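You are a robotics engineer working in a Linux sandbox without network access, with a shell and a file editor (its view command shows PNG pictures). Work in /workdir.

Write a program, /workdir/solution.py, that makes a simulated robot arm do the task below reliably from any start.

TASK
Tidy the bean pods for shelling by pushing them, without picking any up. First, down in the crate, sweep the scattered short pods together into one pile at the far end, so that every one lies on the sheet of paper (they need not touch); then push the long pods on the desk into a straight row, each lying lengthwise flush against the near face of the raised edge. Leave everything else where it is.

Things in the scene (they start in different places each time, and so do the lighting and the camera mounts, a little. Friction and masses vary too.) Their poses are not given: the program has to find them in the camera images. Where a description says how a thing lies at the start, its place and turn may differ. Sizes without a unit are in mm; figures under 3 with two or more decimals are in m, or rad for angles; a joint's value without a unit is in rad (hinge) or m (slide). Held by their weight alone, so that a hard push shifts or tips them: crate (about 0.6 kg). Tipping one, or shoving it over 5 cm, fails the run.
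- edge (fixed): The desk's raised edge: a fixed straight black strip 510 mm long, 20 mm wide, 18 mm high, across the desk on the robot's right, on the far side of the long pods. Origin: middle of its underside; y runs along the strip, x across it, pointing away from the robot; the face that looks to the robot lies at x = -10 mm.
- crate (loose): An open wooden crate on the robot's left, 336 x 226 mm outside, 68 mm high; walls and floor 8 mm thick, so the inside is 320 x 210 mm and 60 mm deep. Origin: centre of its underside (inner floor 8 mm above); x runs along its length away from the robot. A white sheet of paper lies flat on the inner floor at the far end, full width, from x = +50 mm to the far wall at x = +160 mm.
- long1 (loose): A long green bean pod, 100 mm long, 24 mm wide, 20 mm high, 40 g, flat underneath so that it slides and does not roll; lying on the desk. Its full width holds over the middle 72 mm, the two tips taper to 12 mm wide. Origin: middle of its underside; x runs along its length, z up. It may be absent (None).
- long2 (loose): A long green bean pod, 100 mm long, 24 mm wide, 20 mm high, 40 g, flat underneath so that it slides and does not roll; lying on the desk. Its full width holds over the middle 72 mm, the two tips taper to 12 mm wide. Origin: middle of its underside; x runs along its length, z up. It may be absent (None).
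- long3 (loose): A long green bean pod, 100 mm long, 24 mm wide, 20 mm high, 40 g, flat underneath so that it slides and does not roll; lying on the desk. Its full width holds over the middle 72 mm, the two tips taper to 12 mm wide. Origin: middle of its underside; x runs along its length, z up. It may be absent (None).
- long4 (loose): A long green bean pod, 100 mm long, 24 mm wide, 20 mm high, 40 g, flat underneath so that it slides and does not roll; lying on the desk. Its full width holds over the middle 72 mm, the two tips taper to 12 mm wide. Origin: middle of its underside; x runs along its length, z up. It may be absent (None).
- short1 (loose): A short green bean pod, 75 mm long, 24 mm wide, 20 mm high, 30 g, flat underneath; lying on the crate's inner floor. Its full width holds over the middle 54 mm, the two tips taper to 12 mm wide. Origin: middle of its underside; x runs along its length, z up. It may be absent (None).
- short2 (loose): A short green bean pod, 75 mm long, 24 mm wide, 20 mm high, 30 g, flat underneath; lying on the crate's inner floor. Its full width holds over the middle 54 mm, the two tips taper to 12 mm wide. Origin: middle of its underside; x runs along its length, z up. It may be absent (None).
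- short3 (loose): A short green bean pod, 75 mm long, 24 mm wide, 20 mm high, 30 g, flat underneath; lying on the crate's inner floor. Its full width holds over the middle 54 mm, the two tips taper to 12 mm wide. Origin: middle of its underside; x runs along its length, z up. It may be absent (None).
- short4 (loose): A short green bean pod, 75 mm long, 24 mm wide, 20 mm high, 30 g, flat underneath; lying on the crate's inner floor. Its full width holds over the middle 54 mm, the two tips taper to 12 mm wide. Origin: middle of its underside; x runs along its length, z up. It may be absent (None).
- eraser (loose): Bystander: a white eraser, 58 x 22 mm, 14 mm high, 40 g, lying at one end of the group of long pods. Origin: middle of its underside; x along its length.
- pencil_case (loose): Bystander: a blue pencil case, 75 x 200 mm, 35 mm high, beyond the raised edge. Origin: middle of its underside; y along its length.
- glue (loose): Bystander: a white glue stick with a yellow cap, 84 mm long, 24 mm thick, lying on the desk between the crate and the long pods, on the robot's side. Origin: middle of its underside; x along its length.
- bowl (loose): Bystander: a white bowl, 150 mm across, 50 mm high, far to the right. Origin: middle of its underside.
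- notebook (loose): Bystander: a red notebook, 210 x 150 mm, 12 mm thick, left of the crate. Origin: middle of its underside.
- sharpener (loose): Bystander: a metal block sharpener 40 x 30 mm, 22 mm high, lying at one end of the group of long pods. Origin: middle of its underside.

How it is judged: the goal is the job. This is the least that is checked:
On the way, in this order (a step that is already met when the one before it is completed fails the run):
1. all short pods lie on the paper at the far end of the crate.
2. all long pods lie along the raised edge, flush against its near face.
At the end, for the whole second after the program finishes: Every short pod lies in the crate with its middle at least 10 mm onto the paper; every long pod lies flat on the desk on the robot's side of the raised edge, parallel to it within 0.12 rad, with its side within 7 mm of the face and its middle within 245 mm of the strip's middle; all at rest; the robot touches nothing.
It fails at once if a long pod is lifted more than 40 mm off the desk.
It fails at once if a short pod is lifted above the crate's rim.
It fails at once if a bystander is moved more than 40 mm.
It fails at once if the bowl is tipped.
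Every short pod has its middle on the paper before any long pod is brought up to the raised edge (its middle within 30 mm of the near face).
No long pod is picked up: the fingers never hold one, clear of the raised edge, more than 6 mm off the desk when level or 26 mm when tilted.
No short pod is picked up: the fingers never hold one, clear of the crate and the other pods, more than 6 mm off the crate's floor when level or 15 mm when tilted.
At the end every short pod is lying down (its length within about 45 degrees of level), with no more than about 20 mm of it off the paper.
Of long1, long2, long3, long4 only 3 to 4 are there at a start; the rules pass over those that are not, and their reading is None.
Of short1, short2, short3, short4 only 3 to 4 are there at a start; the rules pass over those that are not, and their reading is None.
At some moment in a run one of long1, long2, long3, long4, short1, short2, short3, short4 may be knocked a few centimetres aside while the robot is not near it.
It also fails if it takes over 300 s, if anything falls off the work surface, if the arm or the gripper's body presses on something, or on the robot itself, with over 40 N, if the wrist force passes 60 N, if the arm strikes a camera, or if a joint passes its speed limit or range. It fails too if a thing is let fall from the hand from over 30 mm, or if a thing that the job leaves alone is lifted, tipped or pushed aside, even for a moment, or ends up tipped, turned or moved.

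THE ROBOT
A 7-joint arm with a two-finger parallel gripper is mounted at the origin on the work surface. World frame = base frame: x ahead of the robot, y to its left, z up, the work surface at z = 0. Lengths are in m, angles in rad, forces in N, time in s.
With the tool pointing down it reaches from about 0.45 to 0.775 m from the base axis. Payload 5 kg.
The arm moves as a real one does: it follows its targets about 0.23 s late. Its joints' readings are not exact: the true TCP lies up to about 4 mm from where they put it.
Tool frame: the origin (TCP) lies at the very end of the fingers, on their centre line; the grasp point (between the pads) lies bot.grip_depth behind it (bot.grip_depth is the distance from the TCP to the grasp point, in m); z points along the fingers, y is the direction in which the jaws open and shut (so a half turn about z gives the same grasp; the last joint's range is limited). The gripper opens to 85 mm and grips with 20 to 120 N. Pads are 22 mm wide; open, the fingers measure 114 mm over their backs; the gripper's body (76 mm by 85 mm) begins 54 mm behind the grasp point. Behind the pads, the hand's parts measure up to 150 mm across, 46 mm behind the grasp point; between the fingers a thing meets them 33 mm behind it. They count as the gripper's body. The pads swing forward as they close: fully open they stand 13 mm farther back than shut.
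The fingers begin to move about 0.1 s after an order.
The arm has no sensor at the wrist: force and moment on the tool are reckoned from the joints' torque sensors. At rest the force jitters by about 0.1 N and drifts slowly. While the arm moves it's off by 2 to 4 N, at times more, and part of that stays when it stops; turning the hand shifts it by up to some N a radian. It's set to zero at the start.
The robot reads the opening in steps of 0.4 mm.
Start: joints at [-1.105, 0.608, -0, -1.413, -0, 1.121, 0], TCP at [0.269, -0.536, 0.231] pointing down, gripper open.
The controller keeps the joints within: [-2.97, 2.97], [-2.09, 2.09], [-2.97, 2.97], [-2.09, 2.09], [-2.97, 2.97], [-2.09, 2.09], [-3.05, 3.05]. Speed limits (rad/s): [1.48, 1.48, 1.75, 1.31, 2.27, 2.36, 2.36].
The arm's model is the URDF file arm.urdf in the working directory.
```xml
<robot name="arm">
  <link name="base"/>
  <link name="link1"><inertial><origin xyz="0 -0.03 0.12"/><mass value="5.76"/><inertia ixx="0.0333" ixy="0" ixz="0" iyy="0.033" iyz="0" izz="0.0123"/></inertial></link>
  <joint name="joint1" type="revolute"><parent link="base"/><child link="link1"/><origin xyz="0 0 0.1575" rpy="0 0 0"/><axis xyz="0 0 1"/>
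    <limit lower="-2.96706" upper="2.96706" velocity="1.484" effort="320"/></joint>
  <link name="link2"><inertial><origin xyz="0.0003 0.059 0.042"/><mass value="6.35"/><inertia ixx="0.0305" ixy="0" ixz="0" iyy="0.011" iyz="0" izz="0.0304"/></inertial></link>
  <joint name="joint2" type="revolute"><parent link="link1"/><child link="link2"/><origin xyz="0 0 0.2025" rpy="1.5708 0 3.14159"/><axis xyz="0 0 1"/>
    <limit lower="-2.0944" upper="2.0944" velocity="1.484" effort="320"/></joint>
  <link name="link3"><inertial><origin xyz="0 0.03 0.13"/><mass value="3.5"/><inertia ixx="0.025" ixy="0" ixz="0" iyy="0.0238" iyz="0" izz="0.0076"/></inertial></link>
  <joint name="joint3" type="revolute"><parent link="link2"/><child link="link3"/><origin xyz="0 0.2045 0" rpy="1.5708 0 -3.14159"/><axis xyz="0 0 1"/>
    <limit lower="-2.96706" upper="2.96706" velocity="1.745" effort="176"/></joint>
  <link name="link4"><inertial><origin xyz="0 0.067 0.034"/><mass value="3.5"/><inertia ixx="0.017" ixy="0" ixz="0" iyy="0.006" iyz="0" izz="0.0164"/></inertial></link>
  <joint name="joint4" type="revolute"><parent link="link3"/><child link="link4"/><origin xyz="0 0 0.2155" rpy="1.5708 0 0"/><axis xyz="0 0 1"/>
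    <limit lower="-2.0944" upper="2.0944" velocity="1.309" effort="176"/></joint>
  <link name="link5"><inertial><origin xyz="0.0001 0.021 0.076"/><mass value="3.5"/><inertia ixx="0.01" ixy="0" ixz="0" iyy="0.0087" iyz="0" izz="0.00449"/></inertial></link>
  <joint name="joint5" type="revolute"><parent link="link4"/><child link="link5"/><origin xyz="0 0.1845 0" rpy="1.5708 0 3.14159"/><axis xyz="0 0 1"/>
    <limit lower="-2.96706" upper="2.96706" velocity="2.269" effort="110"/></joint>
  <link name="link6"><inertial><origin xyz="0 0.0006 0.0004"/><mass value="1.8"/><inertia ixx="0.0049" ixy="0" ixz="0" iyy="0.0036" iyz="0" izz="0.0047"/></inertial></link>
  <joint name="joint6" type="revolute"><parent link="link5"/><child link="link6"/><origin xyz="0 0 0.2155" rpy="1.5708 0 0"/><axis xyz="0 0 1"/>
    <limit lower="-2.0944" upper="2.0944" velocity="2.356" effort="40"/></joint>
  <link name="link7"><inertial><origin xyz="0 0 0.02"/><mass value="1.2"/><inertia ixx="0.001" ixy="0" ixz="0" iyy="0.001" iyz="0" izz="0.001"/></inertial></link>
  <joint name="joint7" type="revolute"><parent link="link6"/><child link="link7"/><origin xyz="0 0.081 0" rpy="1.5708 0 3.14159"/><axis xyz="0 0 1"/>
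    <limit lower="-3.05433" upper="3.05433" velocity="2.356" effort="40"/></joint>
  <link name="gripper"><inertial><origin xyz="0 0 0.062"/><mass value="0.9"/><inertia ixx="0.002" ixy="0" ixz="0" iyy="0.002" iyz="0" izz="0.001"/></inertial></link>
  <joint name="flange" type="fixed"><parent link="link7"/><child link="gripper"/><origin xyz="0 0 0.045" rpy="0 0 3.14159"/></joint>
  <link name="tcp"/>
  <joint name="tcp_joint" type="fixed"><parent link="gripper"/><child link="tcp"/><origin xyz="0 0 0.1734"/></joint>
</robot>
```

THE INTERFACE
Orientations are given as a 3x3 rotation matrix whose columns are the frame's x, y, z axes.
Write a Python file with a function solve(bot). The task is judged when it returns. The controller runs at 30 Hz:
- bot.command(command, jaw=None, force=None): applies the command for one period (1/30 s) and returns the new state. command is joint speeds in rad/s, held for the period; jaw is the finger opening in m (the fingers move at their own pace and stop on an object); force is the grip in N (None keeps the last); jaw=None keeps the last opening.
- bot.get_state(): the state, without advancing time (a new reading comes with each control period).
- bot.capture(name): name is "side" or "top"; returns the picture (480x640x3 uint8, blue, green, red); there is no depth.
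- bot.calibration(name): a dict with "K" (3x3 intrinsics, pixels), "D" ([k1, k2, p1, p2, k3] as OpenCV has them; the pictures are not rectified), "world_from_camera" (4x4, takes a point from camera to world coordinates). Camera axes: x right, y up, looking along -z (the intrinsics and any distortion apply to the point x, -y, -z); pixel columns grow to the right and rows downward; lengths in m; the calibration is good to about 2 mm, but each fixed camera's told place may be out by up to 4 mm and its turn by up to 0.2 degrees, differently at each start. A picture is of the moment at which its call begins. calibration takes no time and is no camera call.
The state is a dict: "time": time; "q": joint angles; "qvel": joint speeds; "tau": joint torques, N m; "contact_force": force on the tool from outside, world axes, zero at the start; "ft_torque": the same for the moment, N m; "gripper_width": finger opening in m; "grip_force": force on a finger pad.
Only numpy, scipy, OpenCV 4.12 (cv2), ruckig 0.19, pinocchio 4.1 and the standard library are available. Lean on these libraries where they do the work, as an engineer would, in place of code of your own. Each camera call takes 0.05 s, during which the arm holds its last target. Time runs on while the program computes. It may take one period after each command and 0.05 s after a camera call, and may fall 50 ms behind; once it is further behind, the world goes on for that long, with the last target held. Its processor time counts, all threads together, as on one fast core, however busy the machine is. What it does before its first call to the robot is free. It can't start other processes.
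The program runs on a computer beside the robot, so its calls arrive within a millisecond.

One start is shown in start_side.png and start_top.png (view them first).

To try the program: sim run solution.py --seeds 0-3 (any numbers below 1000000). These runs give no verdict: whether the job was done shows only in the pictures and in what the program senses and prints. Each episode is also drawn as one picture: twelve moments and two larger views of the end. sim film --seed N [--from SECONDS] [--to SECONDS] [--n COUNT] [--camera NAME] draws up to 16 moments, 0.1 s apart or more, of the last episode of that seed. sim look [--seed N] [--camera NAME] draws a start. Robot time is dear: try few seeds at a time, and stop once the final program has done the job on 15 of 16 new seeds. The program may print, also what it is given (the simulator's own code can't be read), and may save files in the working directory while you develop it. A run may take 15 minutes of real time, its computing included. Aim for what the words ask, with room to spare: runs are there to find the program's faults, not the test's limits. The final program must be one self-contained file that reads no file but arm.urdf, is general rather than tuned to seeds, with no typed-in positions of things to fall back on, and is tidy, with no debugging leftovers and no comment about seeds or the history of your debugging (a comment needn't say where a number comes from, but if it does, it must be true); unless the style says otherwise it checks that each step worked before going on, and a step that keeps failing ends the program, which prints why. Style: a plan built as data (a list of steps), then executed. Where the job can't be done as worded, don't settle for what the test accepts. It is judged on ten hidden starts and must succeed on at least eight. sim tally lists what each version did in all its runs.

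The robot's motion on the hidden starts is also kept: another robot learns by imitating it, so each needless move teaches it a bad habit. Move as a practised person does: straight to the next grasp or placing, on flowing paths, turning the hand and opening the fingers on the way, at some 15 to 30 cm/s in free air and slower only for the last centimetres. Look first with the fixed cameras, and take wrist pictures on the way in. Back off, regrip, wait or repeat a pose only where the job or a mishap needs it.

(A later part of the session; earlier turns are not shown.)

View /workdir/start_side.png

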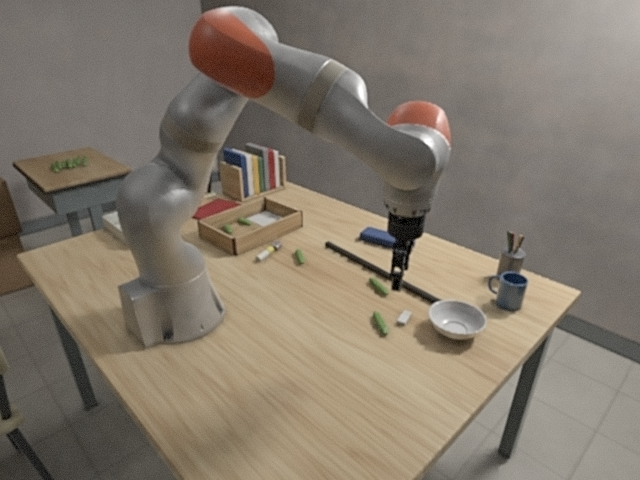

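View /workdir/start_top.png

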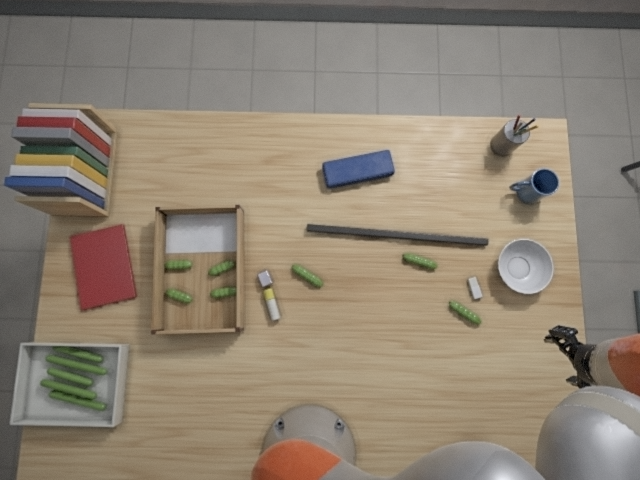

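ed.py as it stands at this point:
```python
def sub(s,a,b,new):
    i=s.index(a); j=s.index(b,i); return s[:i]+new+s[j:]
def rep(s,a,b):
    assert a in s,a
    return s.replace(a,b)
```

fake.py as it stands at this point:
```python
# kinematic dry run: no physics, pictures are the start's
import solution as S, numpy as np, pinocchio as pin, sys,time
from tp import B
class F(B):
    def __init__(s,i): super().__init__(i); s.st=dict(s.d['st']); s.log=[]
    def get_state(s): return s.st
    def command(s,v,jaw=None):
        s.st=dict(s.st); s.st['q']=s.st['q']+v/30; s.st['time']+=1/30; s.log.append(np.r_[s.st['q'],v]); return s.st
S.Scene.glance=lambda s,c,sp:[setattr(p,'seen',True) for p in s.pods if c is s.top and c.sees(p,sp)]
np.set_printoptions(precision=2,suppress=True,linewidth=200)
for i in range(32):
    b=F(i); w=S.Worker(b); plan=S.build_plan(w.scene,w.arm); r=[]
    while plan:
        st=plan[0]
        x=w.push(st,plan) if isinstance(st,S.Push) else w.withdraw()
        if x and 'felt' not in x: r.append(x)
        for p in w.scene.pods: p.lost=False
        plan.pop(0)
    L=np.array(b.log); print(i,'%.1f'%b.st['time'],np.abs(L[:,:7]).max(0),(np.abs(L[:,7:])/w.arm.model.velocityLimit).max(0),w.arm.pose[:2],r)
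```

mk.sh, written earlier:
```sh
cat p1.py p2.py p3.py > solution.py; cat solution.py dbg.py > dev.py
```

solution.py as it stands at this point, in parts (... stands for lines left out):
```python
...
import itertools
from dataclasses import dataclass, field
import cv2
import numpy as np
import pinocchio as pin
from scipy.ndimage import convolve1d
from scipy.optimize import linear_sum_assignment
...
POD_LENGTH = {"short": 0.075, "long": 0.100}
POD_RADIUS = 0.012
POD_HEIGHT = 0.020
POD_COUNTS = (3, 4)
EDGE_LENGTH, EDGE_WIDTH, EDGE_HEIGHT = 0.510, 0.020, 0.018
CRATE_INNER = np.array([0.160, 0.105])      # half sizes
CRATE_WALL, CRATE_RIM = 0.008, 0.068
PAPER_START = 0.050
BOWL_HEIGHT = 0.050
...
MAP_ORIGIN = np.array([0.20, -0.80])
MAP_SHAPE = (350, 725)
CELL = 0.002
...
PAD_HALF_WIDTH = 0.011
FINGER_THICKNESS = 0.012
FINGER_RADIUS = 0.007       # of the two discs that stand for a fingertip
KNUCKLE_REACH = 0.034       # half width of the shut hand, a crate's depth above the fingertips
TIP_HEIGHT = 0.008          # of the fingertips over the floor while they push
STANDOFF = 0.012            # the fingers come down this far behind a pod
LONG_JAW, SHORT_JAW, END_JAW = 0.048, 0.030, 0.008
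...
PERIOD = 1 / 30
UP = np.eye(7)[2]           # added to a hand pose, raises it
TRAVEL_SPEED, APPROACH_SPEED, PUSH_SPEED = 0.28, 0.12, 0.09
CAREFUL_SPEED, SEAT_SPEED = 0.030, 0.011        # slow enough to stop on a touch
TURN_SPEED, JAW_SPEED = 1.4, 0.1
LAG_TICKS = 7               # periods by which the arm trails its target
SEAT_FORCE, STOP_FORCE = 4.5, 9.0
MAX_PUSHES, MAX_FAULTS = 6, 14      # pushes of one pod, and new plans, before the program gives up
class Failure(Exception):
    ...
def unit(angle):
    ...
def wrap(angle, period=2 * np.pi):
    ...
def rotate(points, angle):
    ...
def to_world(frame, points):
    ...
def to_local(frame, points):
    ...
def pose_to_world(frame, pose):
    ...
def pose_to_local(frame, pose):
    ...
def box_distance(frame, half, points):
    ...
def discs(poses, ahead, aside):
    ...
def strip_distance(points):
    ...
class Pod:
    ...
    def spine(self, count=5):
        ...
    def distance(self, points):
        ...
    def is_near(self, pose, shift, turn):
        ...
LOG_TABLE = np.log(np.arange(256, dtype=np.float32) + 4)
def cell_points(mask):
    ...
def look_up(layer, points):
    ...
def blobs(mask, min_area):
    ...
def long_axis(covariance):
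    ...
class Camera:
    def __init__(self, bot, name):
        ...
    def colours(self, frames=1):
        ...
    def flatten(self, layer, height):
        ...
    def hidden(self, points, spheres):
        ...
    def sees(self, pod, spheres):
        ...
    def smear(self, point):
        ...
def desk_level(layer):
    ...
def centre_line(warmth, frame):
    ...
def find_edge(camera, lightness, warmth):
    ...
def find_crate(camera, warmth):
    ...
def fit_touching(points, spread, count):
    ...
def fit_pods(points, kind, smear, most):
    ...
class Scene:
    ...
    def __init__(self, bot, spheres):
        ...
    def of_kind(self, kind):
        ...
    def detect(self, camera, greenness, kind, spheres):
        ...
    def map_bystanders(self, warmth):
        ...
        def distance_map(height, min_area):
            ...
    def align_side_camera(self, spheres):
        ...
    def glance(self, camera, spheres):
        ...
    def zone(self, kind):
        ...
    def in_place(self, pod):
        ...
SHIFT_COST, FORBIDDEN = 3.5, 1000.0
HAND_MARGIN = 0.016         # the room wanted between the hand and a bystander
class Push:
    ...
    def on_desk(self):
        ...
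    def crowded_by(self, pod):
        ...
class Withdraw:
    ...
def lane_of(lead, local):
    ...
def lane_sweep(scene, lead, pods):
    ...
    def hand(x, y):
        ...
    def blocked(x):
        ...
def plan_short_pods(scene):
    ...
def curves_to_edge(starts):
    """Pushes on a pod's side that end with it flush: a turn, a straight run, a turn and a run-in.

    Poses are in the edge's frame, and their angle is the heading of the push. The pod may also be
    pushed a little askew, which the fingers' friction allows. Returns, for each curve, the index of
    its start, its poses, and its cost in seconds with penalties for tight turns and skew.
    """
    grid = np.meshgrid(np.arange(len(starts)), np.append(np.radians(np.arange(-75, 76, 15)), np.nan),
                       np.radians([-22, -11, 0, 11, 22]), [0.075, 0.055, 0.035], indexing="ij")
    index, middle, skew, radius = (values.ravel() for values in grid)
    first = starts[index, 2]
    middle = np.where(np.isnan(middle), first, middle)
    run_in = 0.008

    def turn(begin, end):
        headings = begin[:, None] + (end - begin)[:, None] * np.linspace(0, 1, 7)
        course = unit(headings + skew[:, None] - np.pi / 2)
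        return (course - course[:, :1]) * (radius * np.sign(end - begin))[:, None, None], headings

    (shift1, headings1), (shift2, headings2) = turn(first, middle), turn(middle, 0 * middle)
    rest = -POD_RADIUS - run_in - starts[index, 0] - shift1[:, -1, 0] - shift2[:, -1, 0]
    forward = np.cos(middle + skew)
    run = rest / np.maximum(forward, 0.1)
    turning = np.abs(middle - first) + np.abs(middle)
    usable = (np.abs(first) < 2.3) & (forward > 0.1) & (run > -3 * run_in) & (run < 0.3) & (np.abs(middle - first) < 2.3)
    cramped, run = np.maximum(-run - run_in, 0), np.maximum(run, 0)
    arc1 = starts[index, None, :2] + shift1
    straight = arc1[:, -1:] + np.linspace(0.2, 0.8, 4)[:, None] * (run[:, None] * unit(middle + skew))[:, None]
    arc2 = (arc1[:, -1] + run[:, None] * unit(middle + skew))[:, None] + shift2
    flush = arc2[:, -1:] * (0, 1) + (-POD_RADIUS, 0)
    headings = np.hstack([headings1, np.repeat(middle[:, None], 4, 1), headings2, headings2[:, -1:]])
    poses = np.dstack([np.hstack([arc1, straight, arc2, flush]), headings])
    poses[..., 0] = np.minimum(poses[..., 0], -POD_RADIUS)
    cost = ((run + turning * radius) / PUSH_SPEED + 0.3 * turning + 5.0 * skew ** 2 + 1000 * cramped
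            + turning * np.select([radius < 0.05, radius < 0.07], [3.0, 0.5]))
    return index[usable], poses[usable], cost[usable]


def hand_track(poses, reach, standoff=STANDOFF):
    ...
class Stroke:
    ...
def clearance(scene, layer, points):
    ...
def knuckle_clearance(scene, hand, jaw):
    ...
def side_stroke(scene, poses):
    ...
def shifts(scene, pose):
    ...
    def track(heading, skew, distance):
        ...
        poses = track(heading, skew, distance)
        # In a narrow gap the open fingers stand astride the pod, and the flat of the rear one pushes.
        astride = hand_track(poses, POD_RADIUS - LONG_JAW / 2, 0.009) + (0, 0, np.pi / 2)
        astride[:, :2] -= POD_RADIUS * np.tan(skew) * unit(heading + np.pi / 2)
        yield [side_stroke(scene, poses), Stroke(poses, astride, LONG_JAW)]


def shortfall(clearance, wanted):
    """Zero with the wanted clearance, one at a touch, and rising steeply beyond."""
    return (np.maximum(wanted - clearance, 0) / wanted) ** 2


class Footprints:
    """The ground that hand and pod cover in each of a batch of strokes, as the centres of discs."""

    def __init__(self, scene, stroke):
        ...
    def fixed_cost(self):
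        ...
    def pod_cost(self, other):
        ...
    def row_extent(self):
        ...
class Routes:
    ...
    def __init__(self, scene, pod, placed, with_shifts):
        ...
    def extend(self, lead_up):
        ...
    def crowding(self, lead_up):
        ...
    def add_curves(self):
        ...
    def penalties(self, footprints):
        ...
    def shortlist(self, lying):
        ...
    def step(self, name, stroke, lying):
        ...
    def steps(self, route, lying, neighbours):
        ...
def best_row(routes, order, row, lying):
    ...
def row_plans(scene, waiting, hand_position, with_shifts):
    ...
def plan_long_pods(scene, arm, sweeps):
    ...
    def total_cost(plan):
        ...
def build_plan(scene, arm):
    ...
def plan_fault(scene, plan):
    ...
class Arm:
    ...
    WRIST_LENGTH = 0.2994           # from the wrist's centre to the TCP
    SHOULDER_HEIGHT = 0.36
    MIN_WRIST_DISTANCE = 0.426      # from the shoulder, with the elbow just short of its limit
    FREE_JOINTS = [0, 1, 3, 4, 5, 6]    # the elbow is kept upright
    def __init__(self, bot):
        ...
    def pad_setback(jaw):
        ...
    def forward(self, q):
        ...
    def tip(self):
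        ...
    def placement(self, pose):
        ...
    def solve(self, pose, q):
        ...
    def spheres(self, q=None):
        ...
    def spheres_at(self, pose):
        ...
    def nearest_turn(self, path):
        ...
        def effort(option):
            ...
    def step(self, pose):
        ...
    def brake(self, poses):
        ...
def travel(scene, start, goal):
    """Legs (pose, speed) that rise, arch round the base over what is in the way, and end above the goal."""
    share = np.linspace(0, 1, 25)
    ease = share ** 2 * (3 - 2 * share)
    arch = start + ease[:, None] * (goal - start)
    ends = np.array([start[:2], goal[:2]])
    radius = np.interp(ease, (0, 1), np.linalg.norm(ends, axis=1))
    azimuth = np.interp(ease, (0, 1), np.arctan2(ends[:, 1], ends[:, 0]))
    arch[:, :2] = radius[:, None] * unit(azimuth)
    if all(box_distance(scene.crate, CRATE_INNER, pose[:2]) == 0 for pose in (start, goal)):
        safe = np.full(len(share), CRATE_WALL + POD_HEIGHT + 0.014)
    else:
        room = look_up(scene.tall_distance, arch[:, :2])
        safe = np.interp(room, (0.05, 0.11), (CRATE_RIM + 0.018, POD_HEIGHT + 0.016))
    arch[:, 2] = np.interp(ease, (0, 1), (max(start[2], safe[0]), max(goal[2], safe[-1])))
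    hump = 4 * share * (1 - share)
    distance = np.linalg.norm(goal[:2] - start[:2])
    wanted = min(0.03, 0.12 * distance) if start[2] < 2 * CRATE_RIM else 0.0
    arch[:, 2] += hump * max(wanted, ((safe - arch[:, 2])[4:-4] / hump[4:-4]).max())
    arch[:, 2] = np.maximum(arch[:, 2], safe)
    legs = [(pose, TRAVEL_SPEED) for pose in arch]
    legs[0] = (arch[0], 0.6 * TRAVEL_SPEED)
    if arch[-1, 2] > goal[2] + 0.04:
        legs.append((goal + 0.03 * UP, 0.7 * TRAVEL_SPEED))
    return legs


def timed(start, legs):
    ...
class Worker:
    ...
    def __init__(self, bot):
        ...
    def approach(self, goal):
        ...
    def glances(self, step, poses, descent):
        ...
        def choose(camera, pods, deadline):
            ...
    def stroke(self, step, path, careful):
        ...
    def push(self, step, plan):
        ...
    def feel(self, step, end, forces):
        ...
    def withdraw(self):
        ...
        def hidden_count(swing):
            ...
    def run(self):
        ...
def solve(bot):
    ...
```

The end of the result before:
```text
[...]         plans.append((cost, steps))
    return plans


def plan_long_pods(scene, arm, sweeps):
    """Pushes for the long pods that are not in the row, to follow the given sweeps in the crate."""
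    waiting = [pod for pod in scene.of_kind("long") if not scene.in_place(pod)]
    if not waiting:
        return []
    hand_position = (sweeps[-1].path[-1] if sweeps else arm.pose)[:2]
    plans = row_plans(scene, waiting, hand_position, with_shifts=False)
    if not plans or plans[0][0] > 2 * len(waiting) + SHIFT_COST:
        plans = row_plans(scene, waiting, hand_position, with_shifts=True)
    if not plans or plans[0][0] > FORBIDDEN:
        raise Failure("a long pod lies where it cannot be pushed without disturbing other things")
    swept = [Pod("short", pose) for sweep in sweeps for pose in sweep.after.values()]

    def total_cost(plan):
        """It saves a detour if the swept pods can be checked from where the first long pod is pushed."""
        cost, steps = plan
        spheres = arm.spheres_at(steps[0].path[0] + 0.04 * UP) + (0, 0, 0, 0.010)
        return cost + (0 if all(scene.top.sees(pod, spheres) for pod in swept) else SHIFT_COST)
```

```bash
cd /workdir; python - <<'E'
from ed import *
s=open('p2.py').read()
s=rep(s,"""    usable = (np.abs(first) < 2.3) & (forward > 0.1) & (run > -3 * run_in) & (run < 0.3) & (np.abs(middle - first) < 2.3)
""","""    wrist_can = np.maximum(np.abs(first), np.abs(middle - first)) < 2.3
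    usable = wrist_can & (forward > 0.1) & (run > -3 * run_in) & (run < 0.3)
""")
s=rep(s,"    grid = np.meshgrid(np.arange(len(starts)), np.append(np.radians(np.arange(-75, 76, 15)), np.nan),\n                       np.radians([-22, -11, 0, 11, 22]), [0.075, 0.055, 0.035], indexing=\"ij\")\n",
"    run_headings = np.append(np.radians(np.arange(-75, 76, 15)), np.nan)        # nan: keep the first heading\n    grid = np.meshgrid(np.arange(len(starts)), run_headings, np.radians([-22, -11, 0, 11, 22]),\n                       [0.075, 0.055, 0.035], indexing=\"ij\")\n")
s=rep(s,'''def shortfall(clearance, wanted):
    """Zero with the wanted clearance, one at a touch, and rising steeply beyond."""
    return (np.maximum(wanted - clearance, 0)''','''def shortfall(room, wanted):
    """Zero with the wanted room, one at a touch, and rising steeply beyond."""
    return (np.maximum(wanted - room, 0)''')
open('p2.py','w').write(s)
s=open('p3.py').read()
s=rep(s,"    if all(box_distance(scene.crate, CRATE_INNER, pose[:2]) == 0 for pose in (start, goal)):","    if start[2] < CRATE_RIM and not box_distance(scene.crate, CRATE_INNER, ends).any():")
open('p3.py','w').write(s)
E
sh mk.sh; awk 'length>120{print FNR}' solution.py; python fake.py | awk '{print $NF}' | sort | uniq -c; sim run solution.py --seeds 1000-1007 > f1.txt; grep -v "s: \(sweep\|push\|withdraw and\)" f1.txt; sim tally | tail -2
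```

```text
     32 []
seed 1000: ran (32.12 s, 0.54 s of it while the program computed)
  peaks (forces smoothed over 0.04 s; joint_speed as a share of its limit): {'wrist_N': 16.28, 'joint_speed': 0.67}
  printed:
     14.4 s: shift a long pod
    Done: the short pods are on the paper, and the long pods in a row along the edge.
seed 1001: ran (34.97 s, 0.85 s of it while the program computed)
  peaks (forces smoothed over 0.04 s; joint_speed as a share of its limit): {'wrist_N': 14.86, 'joint_speed': 0.68}
  printed:
     12.1 s: shift a long pod
    Done: the short pods are on the paper, and the long pods in a row along the edge.
seed 1002: ran (33.7 s, 0.65 s of it while the program computed)
  peaks (forces smoothed over 0.04 s; joint_speed as a share of its limit): {'wrist_N': 15.03, 'joint_speed': 0.65}
  printed:
     11.1 s: shift a long pod
     24.1 s: shift a long pod
    Done: the short pods are on the paper, and the long pods in a row along the edge.
seed 1003: ran (34.03 s, 0.52 s of it while the program computed)
  peaks (forces smoothed over 0.04 s; joint_speed as a share of its limit): {'wrist_N': 18.02, 'joint_speed': 0.61}
  printed:
     10.4 s: shift a long pod
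             a long pod is not where the plan has it: planning again
     12.1 s: shift a long pod
    Done: the short pods are on the paper, and the long pods in a row along the edge.
seed 1004: ran (28.19 s, 0.36 s of it while the program computed)
  peaks (forces smoothed over 0.04 s; joint_speed as a share of its limit): {'wrist_N': 16.27, 'joint_speed': 0.71}
  printed:
     15.8 s: shift a long pod
    Done: the short pods are on the paper, and the long pods in a row along the edge.
seed 1005: ran (27.16 s, 0.07 s of it while the program computed)
  peaks (forces smoothed over 0.04 s; joint_speed as a share of its limit): {'wrist_N': 16.98, 'joint_speed': 0.62}
  printed:
             the place of a short pod is in doubt: planning again
     25.2 s: move aside to see the pods
    Done: the short pods are on the paper, and the long pods in a row along the edge.
seed 1006: ran (26.25 s, 0.05 s of it while the program computed)
  peaks (forces smoothed over 0.04 s; joint_speed as a share of its limit): {'wrist_N': 14.17, 'joint_speed': 0.64}
  printed:
    Done: the short pods are on the paper, and the long pods in a row along the edge.
seed 1007: ran (36.44 s, 0.06 s of it while the program computed)
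  peaks (forces smoothed over 0.04 s; joint_speed as a share of its limit): {'wrist_N': 14.77, 'joint_speed': 0.74}
  printed:
             a long pod is out of place: planning again
    Done: the short pods are on the paper, and the long pods in a row along the edge.
seed 1000 drawn, picture: /workdir/pics/film_59_1000.png
seed 1001 drawn, picture: /workdir/pics/film_59_1001.png
seed 1002 drawn, picture: /workdir/pics/film_59_1002.png
seed 1003 drawn, picture: /workdir/pics/film_59_1003.png
seed 1004 drawn, picture: /workdir/pics/film_59_1004.png
seed 1005 drawn, picture: /workdir/pics/film_59_1005.png
seed 1006 drawn, picture: /workdir/pics/film_59_1006.png
seed 1007 drawn, picture: /workdir/pics/film_59_1007.png
8 run
version 7, dev.py: 4 runs, on seeds 1-2,22-23; peak wrist force 18 N, highest fall 0 mm, largest shift of a thing to be left alone 0 mm
version 8, solution.py as it stands: 8 runs, on seeds 1000-1007; peak wrist force 18 N, highest fall 0 mm, largest shift of a thing to be left alone 0 mm
```

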